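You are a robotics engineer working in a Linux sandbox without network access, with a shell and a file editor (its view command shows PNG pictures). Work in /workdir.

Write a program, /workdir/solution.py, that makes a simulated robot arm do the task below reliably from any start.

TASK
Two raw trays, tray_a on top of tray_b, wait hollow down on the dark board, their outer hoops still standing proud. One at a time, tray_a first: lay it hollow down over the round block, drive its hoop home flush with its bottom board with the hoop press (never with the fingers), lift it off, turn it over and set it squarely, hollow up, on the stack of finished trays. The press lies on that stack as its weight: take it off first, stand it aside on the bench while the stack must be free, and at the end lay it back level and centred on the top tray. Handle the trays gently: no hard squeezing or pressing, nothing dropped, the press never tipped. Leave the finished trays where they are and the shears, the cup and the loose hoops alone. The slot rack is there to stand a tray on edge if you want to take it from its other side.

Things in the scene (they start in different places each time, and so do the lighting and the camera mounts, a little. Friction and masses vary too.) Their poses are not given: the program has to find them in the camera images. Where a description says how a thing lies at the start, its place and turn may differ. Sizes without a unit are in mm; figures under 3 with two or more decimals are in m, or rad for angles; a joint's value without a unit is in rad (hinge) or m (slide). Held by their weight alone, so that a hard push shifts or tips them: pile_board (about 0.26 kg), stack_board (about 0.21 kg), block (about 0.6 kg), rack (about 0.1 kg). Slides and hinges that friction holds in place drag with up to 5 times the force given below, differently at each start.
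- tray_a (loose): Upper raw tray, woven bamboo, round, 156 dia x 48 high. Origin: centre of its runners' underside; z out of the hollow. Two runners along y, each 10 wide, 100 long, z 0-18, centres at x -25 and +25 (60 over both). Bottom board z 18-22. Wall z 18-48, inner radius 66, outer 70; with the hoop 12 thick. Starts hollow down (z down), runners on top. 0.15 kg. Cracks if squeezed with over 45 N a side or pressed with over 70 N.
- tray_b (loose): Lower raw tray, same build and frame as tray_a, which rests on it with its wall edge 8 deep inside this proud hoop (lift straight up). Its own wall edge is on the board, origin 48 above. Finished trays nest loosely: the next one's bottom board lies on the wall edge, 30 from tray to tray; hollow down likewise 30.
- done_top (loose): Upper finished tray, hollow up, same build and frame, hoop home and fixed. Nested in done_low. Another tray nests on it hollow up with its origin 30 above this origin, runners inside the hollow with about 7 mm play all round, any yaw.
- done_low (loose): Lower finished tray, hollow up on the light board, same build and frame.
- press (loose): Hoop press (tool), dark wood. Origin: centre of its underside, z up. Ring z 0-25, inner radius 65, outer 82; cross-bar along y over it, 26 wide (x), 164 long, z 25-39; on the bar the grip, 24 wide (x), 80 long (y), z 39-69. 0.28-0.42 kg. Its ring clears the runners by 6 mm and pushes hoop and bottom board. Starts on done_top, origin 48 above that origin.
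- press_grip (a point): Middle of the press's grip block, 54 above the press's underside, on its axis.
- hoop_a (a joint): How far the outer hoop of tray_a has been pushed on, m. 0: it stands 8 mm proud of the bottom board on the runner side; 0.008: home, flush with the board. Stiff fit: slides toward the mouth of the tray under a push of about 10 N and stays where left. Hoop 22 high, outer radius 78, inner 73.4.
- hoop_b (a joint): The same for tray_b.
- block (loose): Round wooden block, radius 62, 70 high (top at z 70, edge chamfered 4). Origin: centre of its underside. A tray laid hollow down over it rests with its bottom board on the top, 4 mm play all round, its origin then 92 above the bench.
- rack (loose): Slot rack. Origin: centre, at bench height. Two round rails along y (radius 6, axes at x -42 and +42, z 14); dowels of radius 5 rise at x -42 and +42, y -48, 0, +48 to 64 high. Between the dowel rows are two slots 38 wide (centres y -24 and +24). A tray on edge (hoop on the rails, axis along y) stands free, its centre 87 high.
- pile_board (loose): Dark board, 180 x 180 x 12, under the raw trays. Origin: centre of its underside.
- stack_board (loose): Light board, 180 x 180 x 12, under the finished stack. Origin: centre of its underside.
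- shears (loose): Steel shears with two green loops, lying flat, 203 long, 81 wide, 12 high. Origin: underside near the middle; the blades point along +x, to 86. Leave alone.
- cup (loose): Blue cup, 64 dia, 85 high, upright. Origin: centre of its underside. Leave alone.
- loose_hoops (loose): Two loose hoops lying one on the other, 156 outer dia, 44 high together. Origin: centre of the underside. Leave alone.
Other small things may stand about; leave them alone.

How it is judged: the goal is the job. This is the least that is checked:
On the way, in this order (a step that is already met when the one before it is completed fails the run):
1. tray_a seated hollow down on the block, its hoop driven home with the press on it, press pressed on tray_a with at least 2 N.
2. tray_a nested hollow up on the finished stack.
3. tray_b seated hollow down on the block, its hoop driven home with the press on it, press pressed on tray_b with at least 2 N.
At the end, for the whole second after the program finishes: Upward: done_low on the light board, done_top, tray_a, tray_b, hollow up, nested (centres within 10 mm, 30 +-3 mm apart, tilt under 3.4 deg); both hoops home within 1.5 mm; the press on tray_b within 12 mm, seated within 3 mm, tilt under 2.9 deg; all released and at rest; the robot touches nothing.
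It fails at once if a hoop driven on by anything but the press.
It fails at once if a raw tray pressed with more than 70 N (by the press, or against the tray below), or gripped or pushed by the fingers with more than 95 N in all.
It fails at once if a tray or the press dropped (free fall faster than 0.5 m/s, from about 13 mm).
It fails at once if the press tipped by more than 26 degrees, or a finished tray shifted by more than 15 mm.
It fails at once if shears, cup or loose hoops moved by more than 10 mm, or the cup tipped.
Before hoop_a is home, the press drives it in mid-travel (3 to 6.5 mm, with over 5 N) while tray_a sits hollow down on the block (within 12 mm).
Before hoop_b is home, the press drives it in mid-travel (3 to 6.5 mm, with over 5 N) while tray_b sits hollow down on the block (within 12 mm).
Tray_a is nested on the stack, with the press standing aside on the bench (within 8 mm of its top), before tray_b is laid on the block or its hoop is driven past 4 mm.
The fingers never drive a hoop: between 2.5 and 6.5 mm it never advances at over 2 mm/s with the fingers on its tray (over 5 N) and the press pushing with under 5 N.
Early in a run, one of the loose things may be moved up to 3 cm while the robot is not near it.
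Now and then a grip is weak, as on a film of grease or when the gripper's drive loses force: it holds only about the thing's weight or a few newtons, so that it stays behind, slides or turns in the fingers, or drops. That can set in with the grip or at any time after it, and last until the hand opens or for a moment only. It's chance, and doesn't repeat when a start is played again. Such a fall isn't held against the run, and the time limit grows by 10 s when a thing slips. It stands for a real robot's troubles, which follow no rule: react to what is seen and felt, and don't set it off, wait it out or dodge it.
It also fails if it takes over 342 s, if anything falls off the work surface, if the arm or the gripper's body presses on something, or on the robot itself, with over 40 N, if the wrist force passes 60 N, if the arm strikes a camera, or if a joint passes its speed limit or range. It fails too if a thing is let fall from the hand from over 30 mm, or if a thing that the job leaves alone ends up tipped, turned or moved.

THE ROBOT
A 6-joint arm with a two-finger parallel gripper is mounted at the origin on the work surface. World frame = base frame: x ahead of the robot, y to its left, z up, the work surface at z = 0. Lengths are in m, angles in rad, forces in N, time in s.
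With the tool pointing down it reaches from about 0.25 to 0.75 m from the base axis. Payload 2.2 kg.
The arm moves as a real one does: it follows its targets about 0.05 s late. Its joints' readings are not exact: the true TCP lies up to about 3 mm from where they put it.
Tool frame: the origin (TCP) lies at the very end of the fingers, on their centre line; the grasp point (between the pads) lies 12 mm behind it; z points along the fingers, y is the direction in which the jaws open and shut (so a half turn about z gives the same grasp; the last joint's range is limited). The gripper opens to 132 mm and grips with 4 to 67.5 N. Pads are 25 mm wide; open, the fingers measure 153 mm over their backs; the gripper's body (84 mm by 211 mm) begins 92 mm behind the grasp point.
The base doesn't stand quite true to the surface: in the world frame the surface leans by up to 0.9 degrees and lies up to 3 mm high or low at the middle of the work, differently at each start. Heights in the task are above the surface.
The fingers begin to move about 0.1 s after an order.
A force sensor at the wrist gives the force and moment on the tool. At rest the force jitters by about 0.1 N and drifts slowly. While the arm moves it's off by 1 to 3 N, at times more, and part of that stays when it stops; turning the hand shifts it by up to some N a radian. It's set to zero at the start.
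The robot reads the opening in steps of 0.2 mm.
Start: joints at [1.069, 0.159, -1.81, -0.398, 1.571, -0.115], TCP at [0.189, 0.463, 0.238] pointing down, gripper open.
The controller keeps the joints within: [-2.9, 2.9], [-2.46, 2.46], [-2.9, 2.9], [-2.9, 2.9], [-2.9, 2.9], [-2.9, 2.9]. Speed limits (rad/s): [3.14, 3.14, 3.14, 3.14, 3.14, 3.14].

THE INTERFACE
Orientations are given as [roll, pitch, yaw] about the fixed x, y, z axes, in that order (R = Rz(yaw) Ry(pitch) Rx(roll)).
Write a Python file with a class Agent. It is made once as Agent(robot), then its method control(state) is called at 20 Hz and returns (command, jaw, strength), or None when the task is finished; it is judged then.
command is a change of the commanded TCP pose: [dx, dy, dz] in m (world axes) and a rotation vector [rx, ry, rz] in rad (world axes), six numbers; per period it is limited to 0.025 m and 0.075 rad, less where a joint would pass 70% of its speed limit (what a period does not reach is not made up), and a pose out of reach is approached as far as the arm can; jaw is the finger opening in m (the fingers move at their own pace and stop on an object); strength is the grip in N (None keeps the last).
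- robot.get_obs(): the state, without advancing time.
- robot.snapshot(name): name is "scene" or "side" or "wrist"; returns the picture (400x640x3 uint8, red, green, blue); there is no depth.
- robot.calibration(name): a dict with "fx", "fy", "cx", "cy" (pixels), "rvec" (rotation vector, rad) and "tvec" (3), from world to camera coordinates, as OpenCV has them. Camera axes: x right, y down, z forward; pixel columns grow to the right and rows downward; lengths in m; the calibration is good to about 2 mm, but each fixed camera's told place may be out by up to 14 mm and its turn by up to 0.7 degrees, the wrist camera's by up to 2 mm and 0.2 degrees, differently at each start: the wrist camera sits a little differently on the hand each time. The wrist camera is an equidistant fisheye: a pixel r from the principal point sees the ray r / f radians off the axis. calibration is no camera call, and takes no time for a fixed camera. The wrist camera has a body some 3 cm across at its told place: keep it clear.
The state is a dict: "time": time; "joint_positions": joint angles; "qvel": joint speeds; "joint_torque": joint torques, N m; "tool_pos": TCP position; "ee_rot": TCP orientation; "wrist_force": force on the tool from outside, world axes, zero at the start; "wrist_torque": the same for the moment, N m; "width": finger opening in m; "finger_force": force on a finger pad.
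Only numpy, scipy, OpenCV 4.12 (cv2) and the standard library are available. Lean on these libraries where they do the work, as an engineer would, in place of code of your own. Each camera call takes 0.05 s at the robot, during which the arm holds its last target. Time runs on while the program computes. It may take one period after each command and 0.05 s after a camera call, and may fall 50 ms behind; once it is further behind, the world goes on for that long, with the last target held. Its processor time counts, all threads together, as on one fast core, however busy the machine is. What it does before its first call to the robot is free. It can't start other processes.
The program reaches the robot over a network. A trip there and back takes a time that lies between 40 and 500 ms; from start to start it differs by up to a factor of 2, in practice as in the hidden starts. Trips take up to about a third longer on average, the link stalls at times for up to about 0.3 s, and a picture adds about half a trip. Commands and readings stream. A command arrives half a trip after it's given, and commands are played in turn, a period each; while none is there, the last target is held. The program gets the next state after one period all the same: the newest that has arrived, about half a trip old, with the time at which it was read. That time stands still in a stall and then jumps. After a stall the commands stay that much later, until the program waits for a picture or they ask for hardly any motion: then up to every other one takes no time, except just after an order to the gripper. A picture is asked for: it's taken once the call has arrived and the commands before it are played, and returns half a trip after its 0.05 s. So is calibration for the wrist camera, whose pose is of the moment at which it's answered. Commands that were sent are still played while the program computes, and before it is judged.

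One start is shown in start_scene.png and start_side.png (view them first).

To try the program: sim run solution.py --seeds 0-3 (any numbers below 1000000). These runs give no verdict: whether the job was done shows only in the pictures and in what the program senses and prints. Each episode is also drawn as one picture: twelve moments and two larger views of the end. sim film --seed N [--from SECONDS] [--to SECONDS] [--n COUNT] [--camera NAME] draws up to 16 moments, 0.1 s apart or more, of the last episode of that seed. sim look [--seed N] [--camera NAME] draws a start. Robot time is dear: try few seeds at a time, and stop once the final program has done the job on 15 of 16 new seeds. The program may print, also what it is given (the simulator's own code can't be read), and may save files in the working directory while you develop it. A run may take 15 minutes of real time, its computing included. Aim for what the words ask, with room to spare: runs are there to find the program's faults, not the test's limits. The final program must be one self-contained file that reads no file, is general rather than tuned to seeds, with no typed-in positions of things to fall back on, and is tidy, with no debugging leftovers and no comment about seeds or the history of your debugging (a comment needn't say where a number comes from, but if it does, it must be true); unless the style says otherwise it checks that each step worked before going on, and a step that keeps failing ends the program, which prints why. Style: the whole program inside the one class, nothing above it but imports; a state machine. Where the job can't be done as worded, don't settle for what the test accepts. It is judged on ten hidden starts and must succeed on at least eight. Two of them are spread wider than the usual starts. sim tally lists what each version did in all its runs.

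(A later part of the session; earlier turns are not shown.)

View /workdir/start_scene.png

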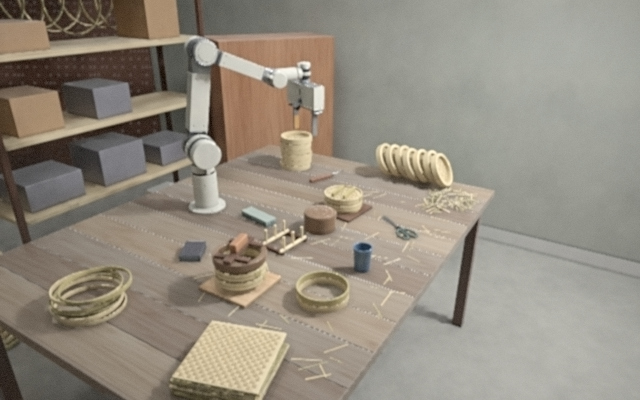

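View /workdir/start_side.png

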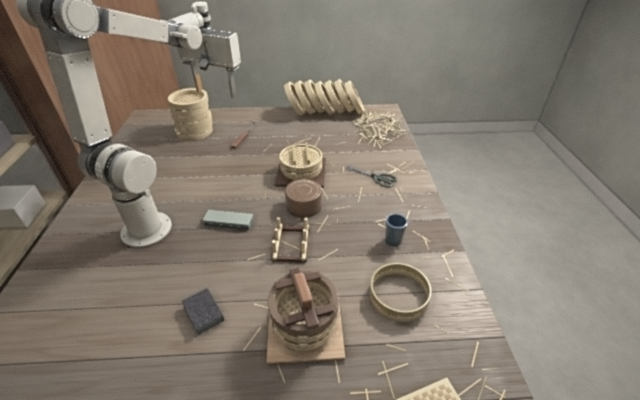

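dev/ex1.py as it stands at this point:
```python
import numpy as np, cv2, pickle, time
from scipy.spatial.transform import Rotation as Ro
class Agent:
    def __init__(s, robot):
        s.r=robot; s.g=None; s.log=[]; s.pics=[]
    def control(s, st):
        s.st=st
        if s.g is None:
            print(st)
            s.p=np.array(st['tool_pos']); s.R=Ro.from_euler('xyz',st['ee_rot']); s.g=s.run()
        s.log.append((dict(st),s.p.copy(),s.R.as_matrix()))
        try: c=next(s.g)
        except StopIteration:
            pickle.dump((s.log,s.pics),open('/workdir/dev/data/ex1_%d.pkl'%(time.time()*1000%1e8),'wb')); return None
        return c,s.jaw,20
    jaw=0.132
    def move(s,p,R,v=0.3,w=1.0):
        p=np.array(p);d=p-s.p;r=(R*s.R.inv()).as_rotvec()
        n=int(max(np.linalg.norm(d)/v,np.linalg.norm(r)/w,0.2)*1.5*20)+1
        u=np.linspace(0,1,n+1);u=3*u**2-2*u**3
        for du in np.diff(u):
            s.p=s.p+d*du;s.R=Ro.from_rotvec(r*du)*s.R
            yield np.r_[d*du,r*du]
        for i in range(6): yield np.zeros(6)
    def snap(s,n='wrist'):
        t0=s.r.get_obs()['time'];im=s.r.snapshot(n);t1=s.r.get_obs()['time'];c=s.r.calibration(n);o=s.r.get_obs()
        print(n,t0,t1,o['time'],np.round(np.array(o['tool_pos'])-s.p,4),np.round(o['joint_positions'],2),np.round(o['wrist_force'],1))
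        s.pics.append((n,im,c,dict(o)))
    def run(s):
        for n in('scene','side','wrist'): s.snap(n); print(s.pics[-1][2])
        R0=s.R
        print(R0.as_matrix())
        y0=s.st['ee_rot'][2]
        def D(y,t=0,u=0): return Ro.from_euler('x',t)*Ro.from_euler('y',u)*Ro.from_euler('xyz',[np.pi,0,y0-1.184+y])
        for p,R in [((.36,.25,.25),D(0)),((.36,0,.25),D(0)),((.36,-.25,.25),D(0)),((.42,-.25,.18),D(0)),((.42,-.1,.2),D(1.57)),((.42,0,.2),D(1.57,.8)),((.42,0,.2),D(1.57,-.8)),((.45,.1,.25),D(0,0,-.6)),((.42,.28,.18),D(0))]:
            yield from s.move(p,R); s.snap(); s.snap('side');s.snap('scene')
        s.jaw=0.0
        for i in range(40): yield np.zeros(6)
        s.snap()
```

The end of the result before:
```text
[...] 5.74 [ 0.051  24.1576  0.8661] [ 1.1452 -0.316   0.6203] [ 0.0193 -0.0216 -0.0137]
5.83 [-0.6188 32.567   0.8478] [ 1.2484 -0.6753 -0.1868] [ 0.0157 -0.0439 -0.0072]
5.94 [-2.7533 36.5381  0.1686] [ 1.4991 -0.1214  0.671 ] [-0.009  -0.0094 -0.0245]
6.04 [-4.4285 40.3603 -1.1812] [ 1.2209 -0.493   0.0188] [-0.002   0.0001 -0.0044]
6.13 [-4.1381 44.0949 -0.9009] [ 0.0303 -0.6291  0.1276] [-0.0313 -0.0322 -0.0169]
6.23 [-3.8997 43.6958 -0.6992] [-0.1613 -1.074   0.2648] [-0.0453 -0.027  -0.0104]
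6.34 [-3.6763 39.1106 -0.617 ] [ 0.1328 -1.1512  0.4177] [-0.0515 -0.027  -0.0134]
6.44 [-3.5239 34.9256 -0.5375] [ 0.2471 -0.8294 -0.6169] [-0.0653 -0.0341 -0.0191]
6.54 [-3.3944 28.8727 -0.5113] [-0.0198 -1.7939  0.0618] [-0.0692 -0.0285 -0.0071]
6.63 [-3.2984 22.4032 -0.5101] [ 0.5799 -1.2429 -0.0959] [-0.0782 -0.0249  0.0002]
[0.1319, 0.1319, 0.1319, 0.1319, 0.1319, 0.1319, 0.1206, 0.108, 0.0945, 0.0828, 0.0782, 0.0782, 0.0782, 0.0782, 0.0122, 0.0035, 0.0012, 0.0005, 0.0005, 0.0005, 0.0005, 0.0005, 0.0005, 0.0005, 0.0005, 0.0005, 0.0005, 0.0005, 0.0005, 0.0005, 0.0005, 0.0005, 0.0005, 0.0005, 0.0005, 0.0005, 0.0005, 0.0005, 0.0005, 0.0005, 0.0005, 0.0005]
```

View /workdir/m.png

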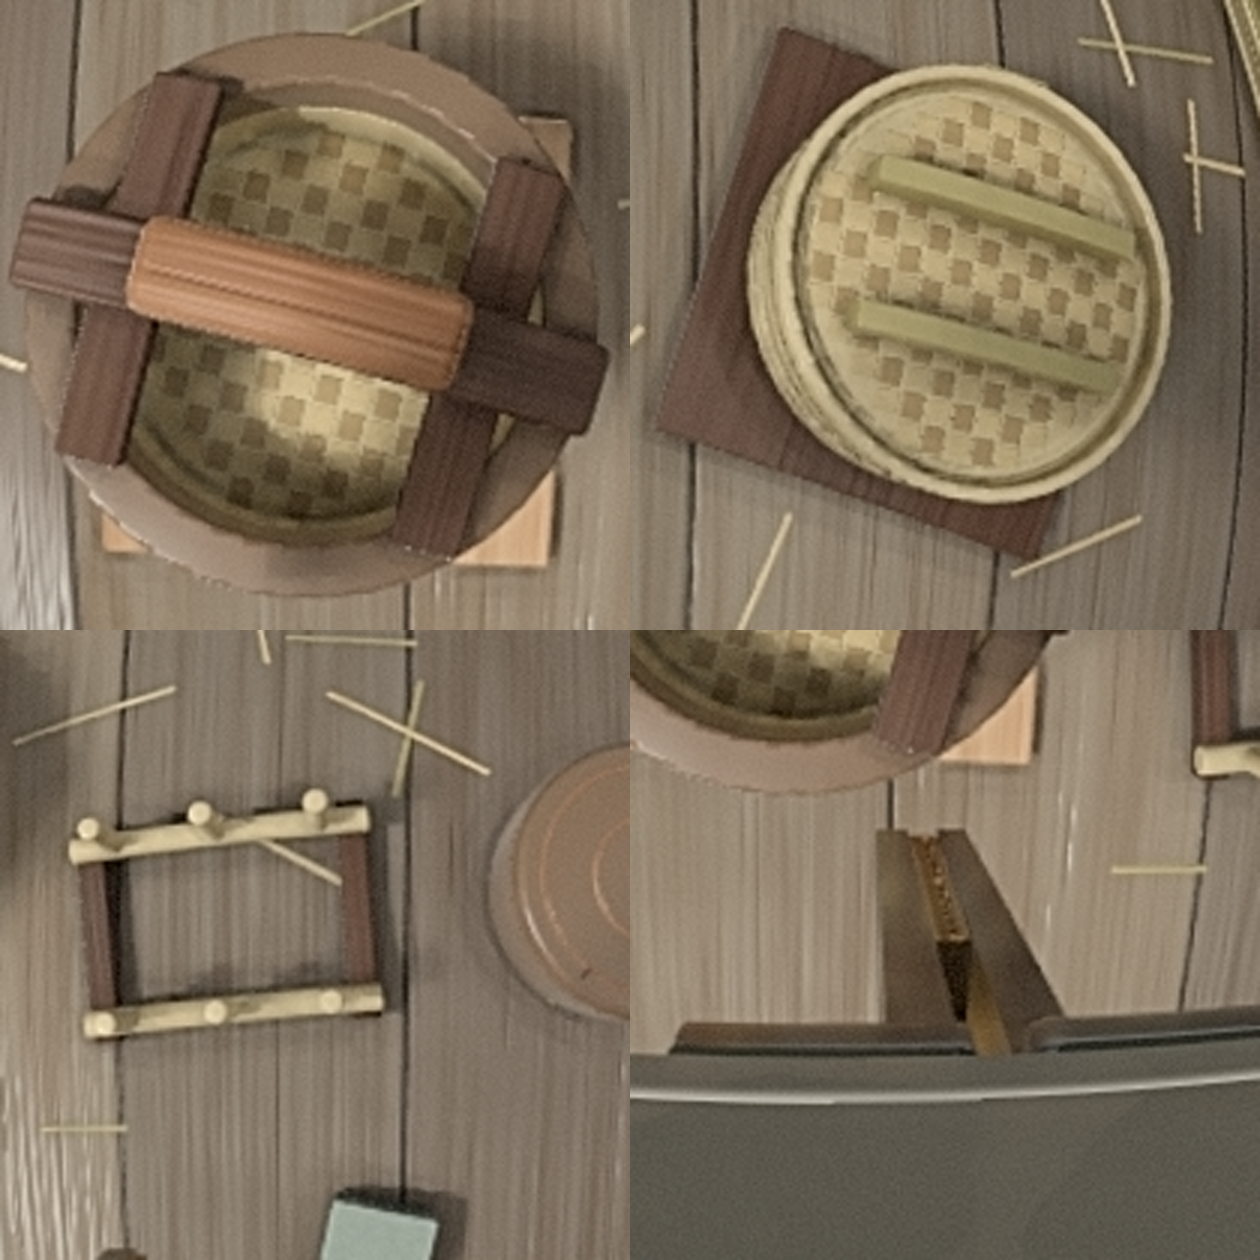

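```bash
cd /workdir; python3 - <<'E'
s=open('dev/ex1.py').read()
i=s.index('    def run(s):')
s=s[:i].replace("ex1_","sv_").replace("        print(n,t0","        if len(s.pics)==2: print(n,t0").replace("print(st)","pass")+'''    def run(s):
        def D(y): return Ro.from_euler('xyz',[np.pi,0,y])
        for p,R in [((.36,.28,.33),D(0.6)),((.41,0,.33),D(0)),((.36,-.28,.33),D(-.6))]:
            yield from s.move(p,R); s.snap()
'''
open('dev/ex2.py','w').write(s)
E
for s in 1 2 3 4 5 6 7 8; do sim run dev/ex2.py --seeds $s | grep -E "ran|wrist "; mv dev/data/sv_*.pkl dev/data/s$s.pkl; done
for s in $(seq 10 29); do sim look --seed $s --camera side; done >/dev/null
python3 -c "
import cv2,numpy as np,pickle
I=[cv2.imread(f'pics/look_{i}.png')[90:390,120:520] for i in range(9,29)]
cv2.imwrite('m2.png',np.vstack([np.hstack(I[i:i+4]) for i in range(0,20,4)]))
cv2.imwrite('m.png',np.vstack([np.hstack([p[1][:300,:,::-1] for p in pickle.load(open(f'dev/data/s{s}.pkl','rb'))[1]]) for s in range(1,7)]))"
```

View /workdir/m.png

View /workdir/m2.png

```text
seed 1: ran (7.55 s)
    wrist 5.825 6.0583 6.1917 [0.     0.0001 0.0007] [-0.79 -0.02 -1.68 -0.09  1.57 -0.19] [-0.9  0.3 -0.1]
seed 2: ran (7.34 s)
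    wrist 5.6917 5.9 6.0 [0.     0.0001 0.0007] [-0.79 -0.02 -1.68 -0.09  1.57 -0.19] [-0.3 -0.   0. ]
seed 3: ran (7.59 s)
    wrist 5.8667 6.1083 6.225 [-0.0001  0.0001  0.0007] [-0.79 -0.02 -1.68 -0.09  1.57 -0.19] [-0.  -0.3 -0.1]
seed 4: ran (7.61 s)
    wrist 5.925 6.15 6.2583 [0.     0.0003 0.0008] [-0.79 -0.02 -1.68 -0.09  1.57 -0.19] [ 0.4  0.8 -0.1]
seed 5: ran (7.5 s)
    wrist 5.8417 6.05 6.15 [-0.      0.      0.0007] [-0.79 -0.02 -1.68 -0.09  1.57 -0.19] [ 0.7 -0.4  0.1]
seed 6: ran (7.26 s)
    wrist 5.6583 5.8583 5.925 [0.0001 0.0002 0.0007] [-0.79 -0.02 -1.68 -0.09  1.57 -0.19] [ 0.1 -0.8  0.2]
seed 7: ran (7.27 s)
    wrist 5.6417 5.825 5.9333 [0.0001 0.0003 0.0007] [-0.79 -0.02 -1.68 -0.09  1.57 -0.19] [-0.4 -0.4 -0.1]
seed 8: ran (7.3 s)
    wrist 5.6917 5.8833 5.9667 [-0.0001  0.      0.0007] [-0.79 -0.02 -1.68 -0.09  1.57 -0.19] [-0.   1.2 -0.1]
```

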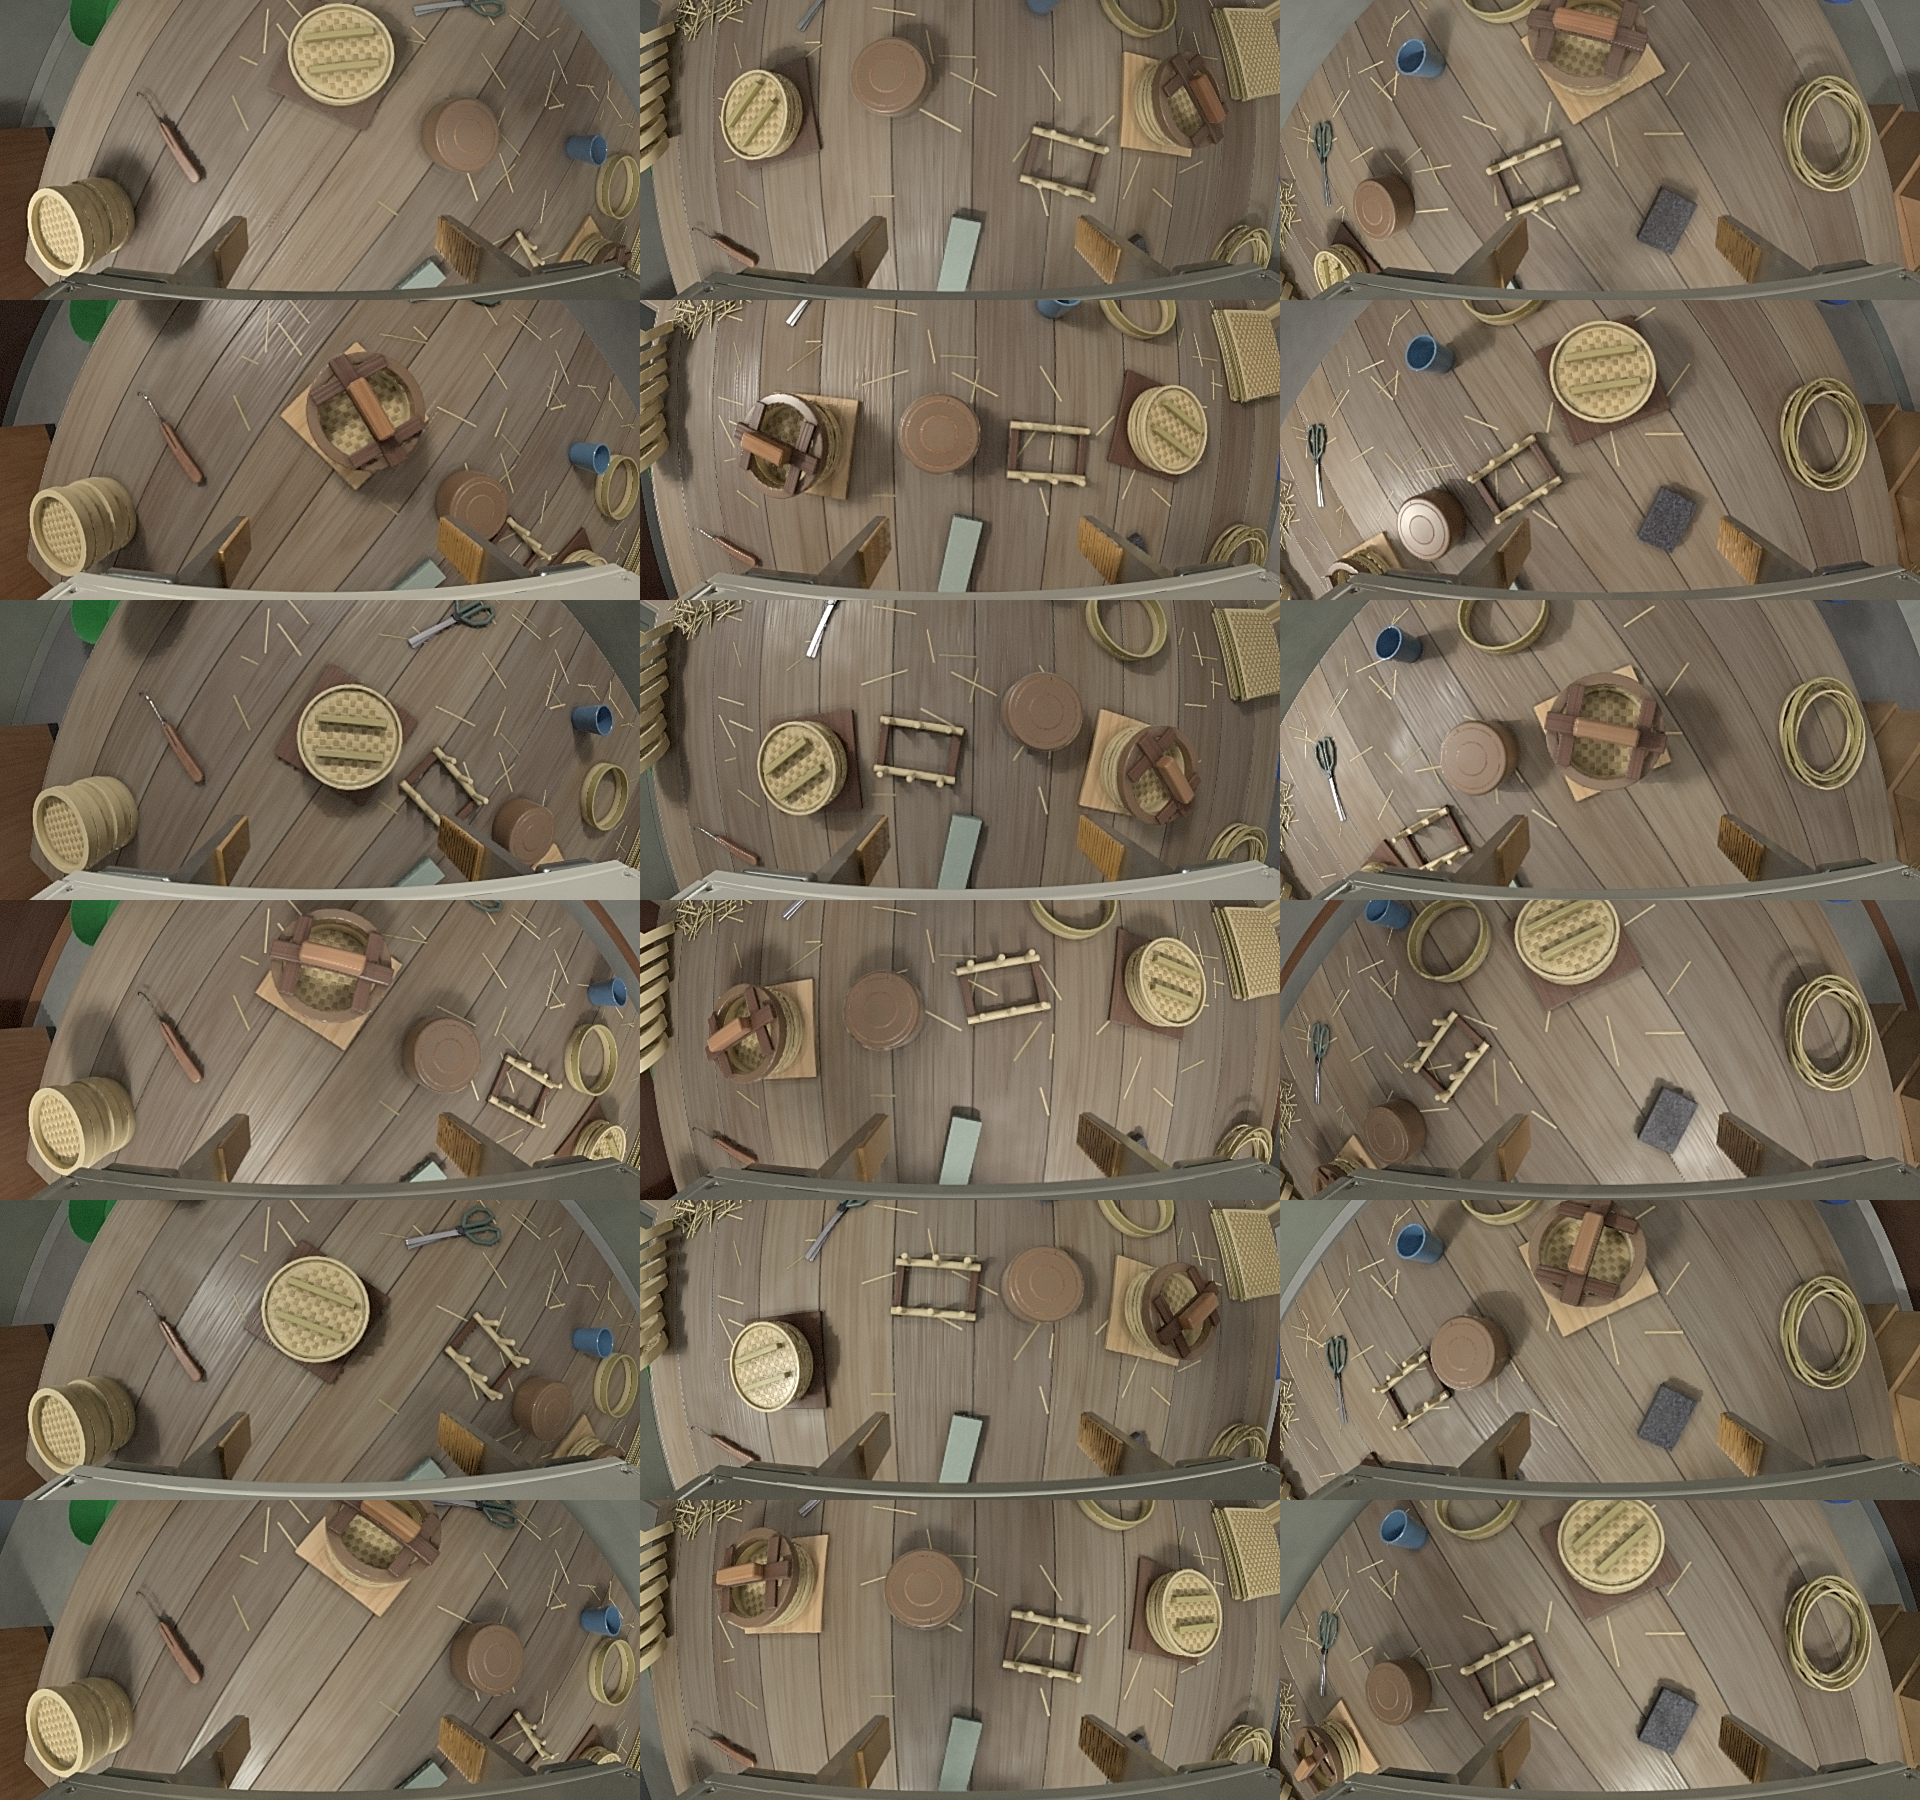

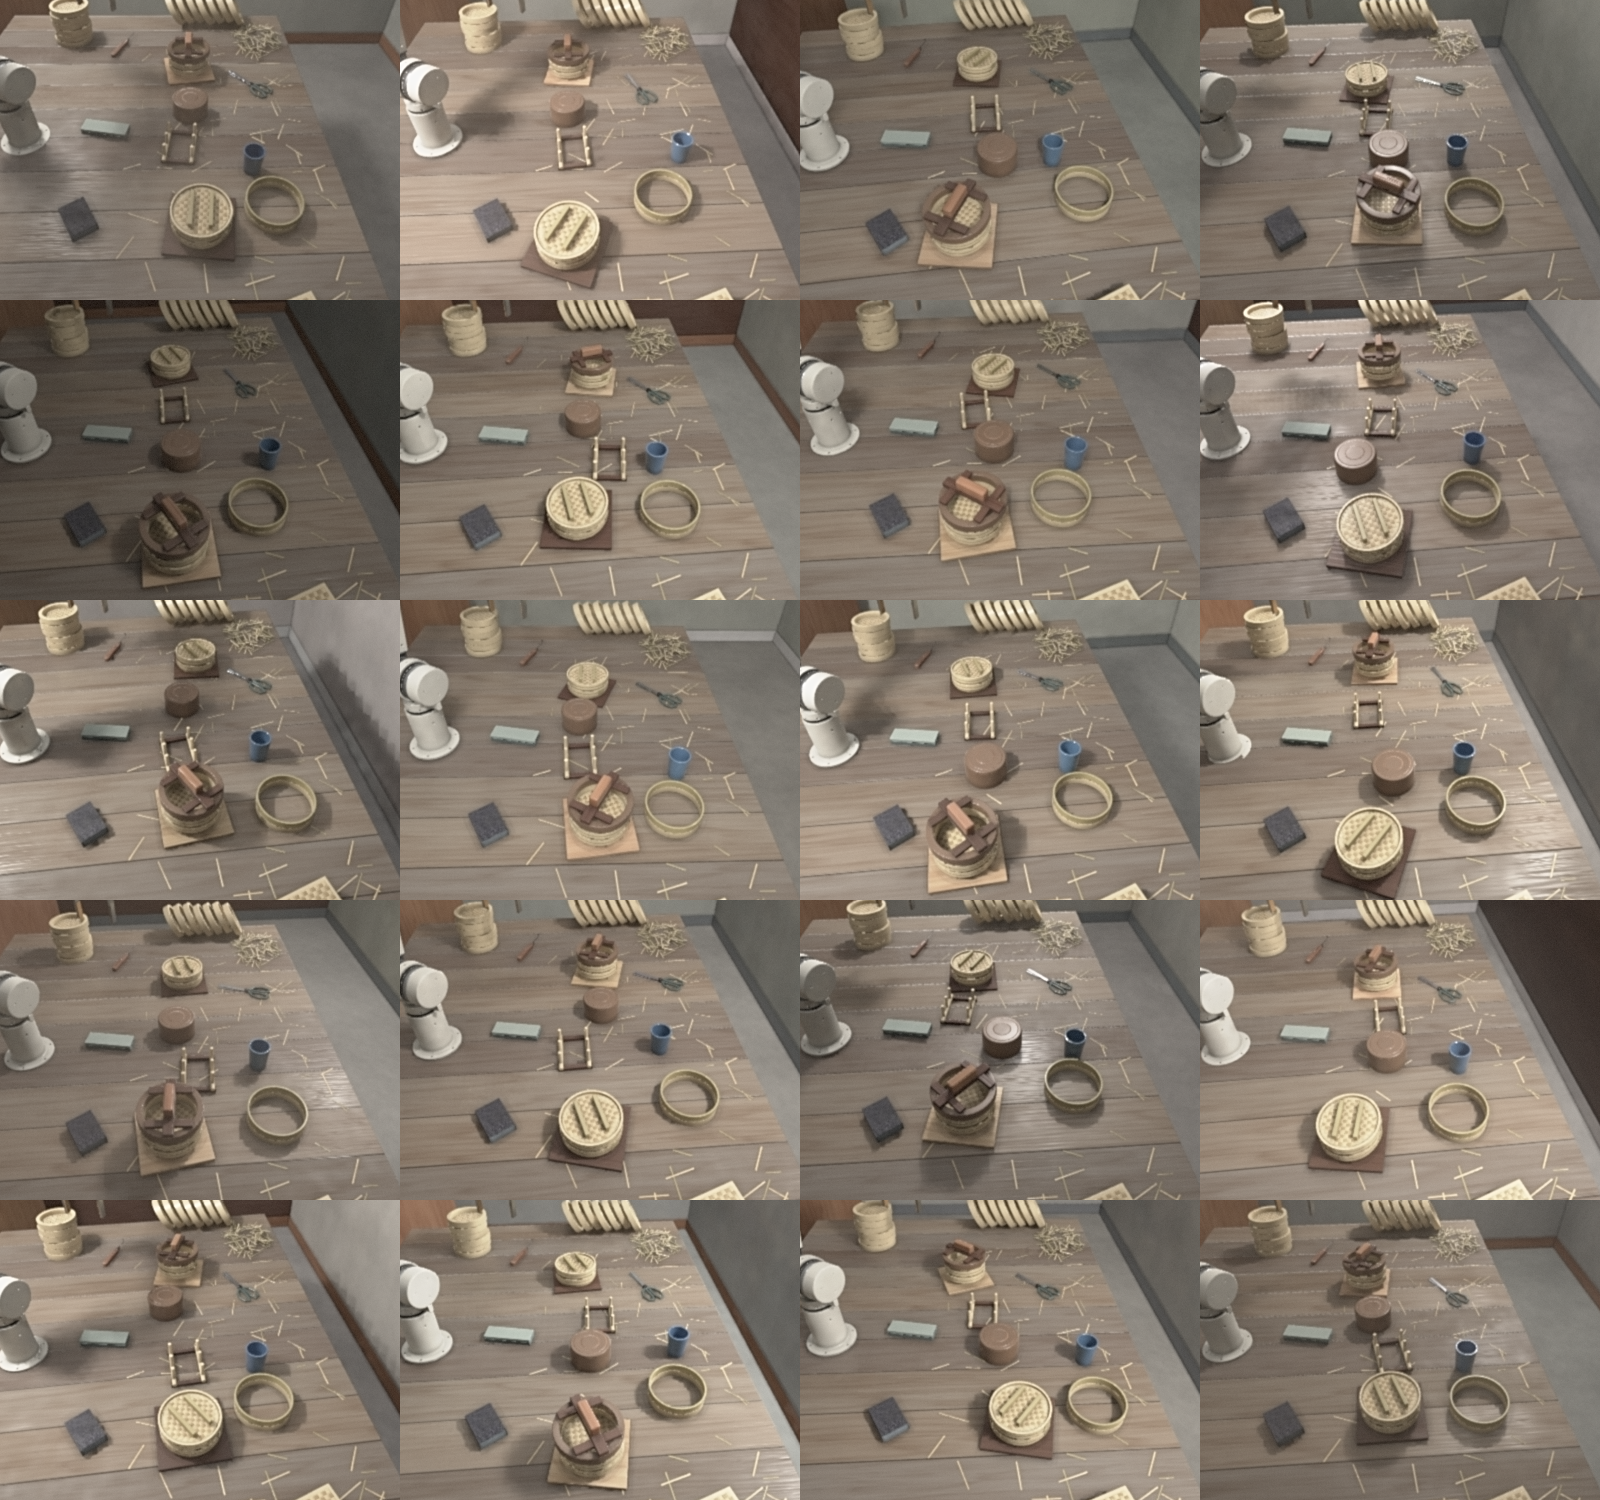

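```bash
cd /workdir; cat > dev/a3.py <<'E'
import pickle,glob,cv2,numpy as np
rows=[]
ims=[pickle.load(open(f'dev/data/s{s}.pkl','rb'))[1][k][1] for s,k in[(1,1),(2,2),(3,2),(5,1)]]
W=[p[1] for p in pickle.load(open(glob.glob('dev/data/ex1*')[0],'rb'))[1] if p[0]=='wrist']
for im in ims+[W[4],W[9]]:
    im=im[:280]
    L=np.log(cv2.GaussianBlur(im.astype('f4'),(0,0),.7)+8)
    a=L[...,0]-L[...,1];b=L[...,1]-L[...,2]
    print(np.median(a),np.median(b))
    a-=np.median(a);b-=np.median(b)
    g=lambda x:cv2.cvtColor(np.clip(x*500+128,0,255).astype('u1'),8)
    rows.append(np.hstack([im[...,::-1],g(a*1.6),g(b-a)]))
cv2.imwrite('m.png',np.vstack(rows))
E
python3 dev/a3.py
```

View /workdir/m.png

```text
0.10905504 0.16210747
0.11513662 0.16400361
0.107843876 0.1539042
0.09582734 0.16825819
0.104150295 0.15789032
0.110156775 0.15757608
```

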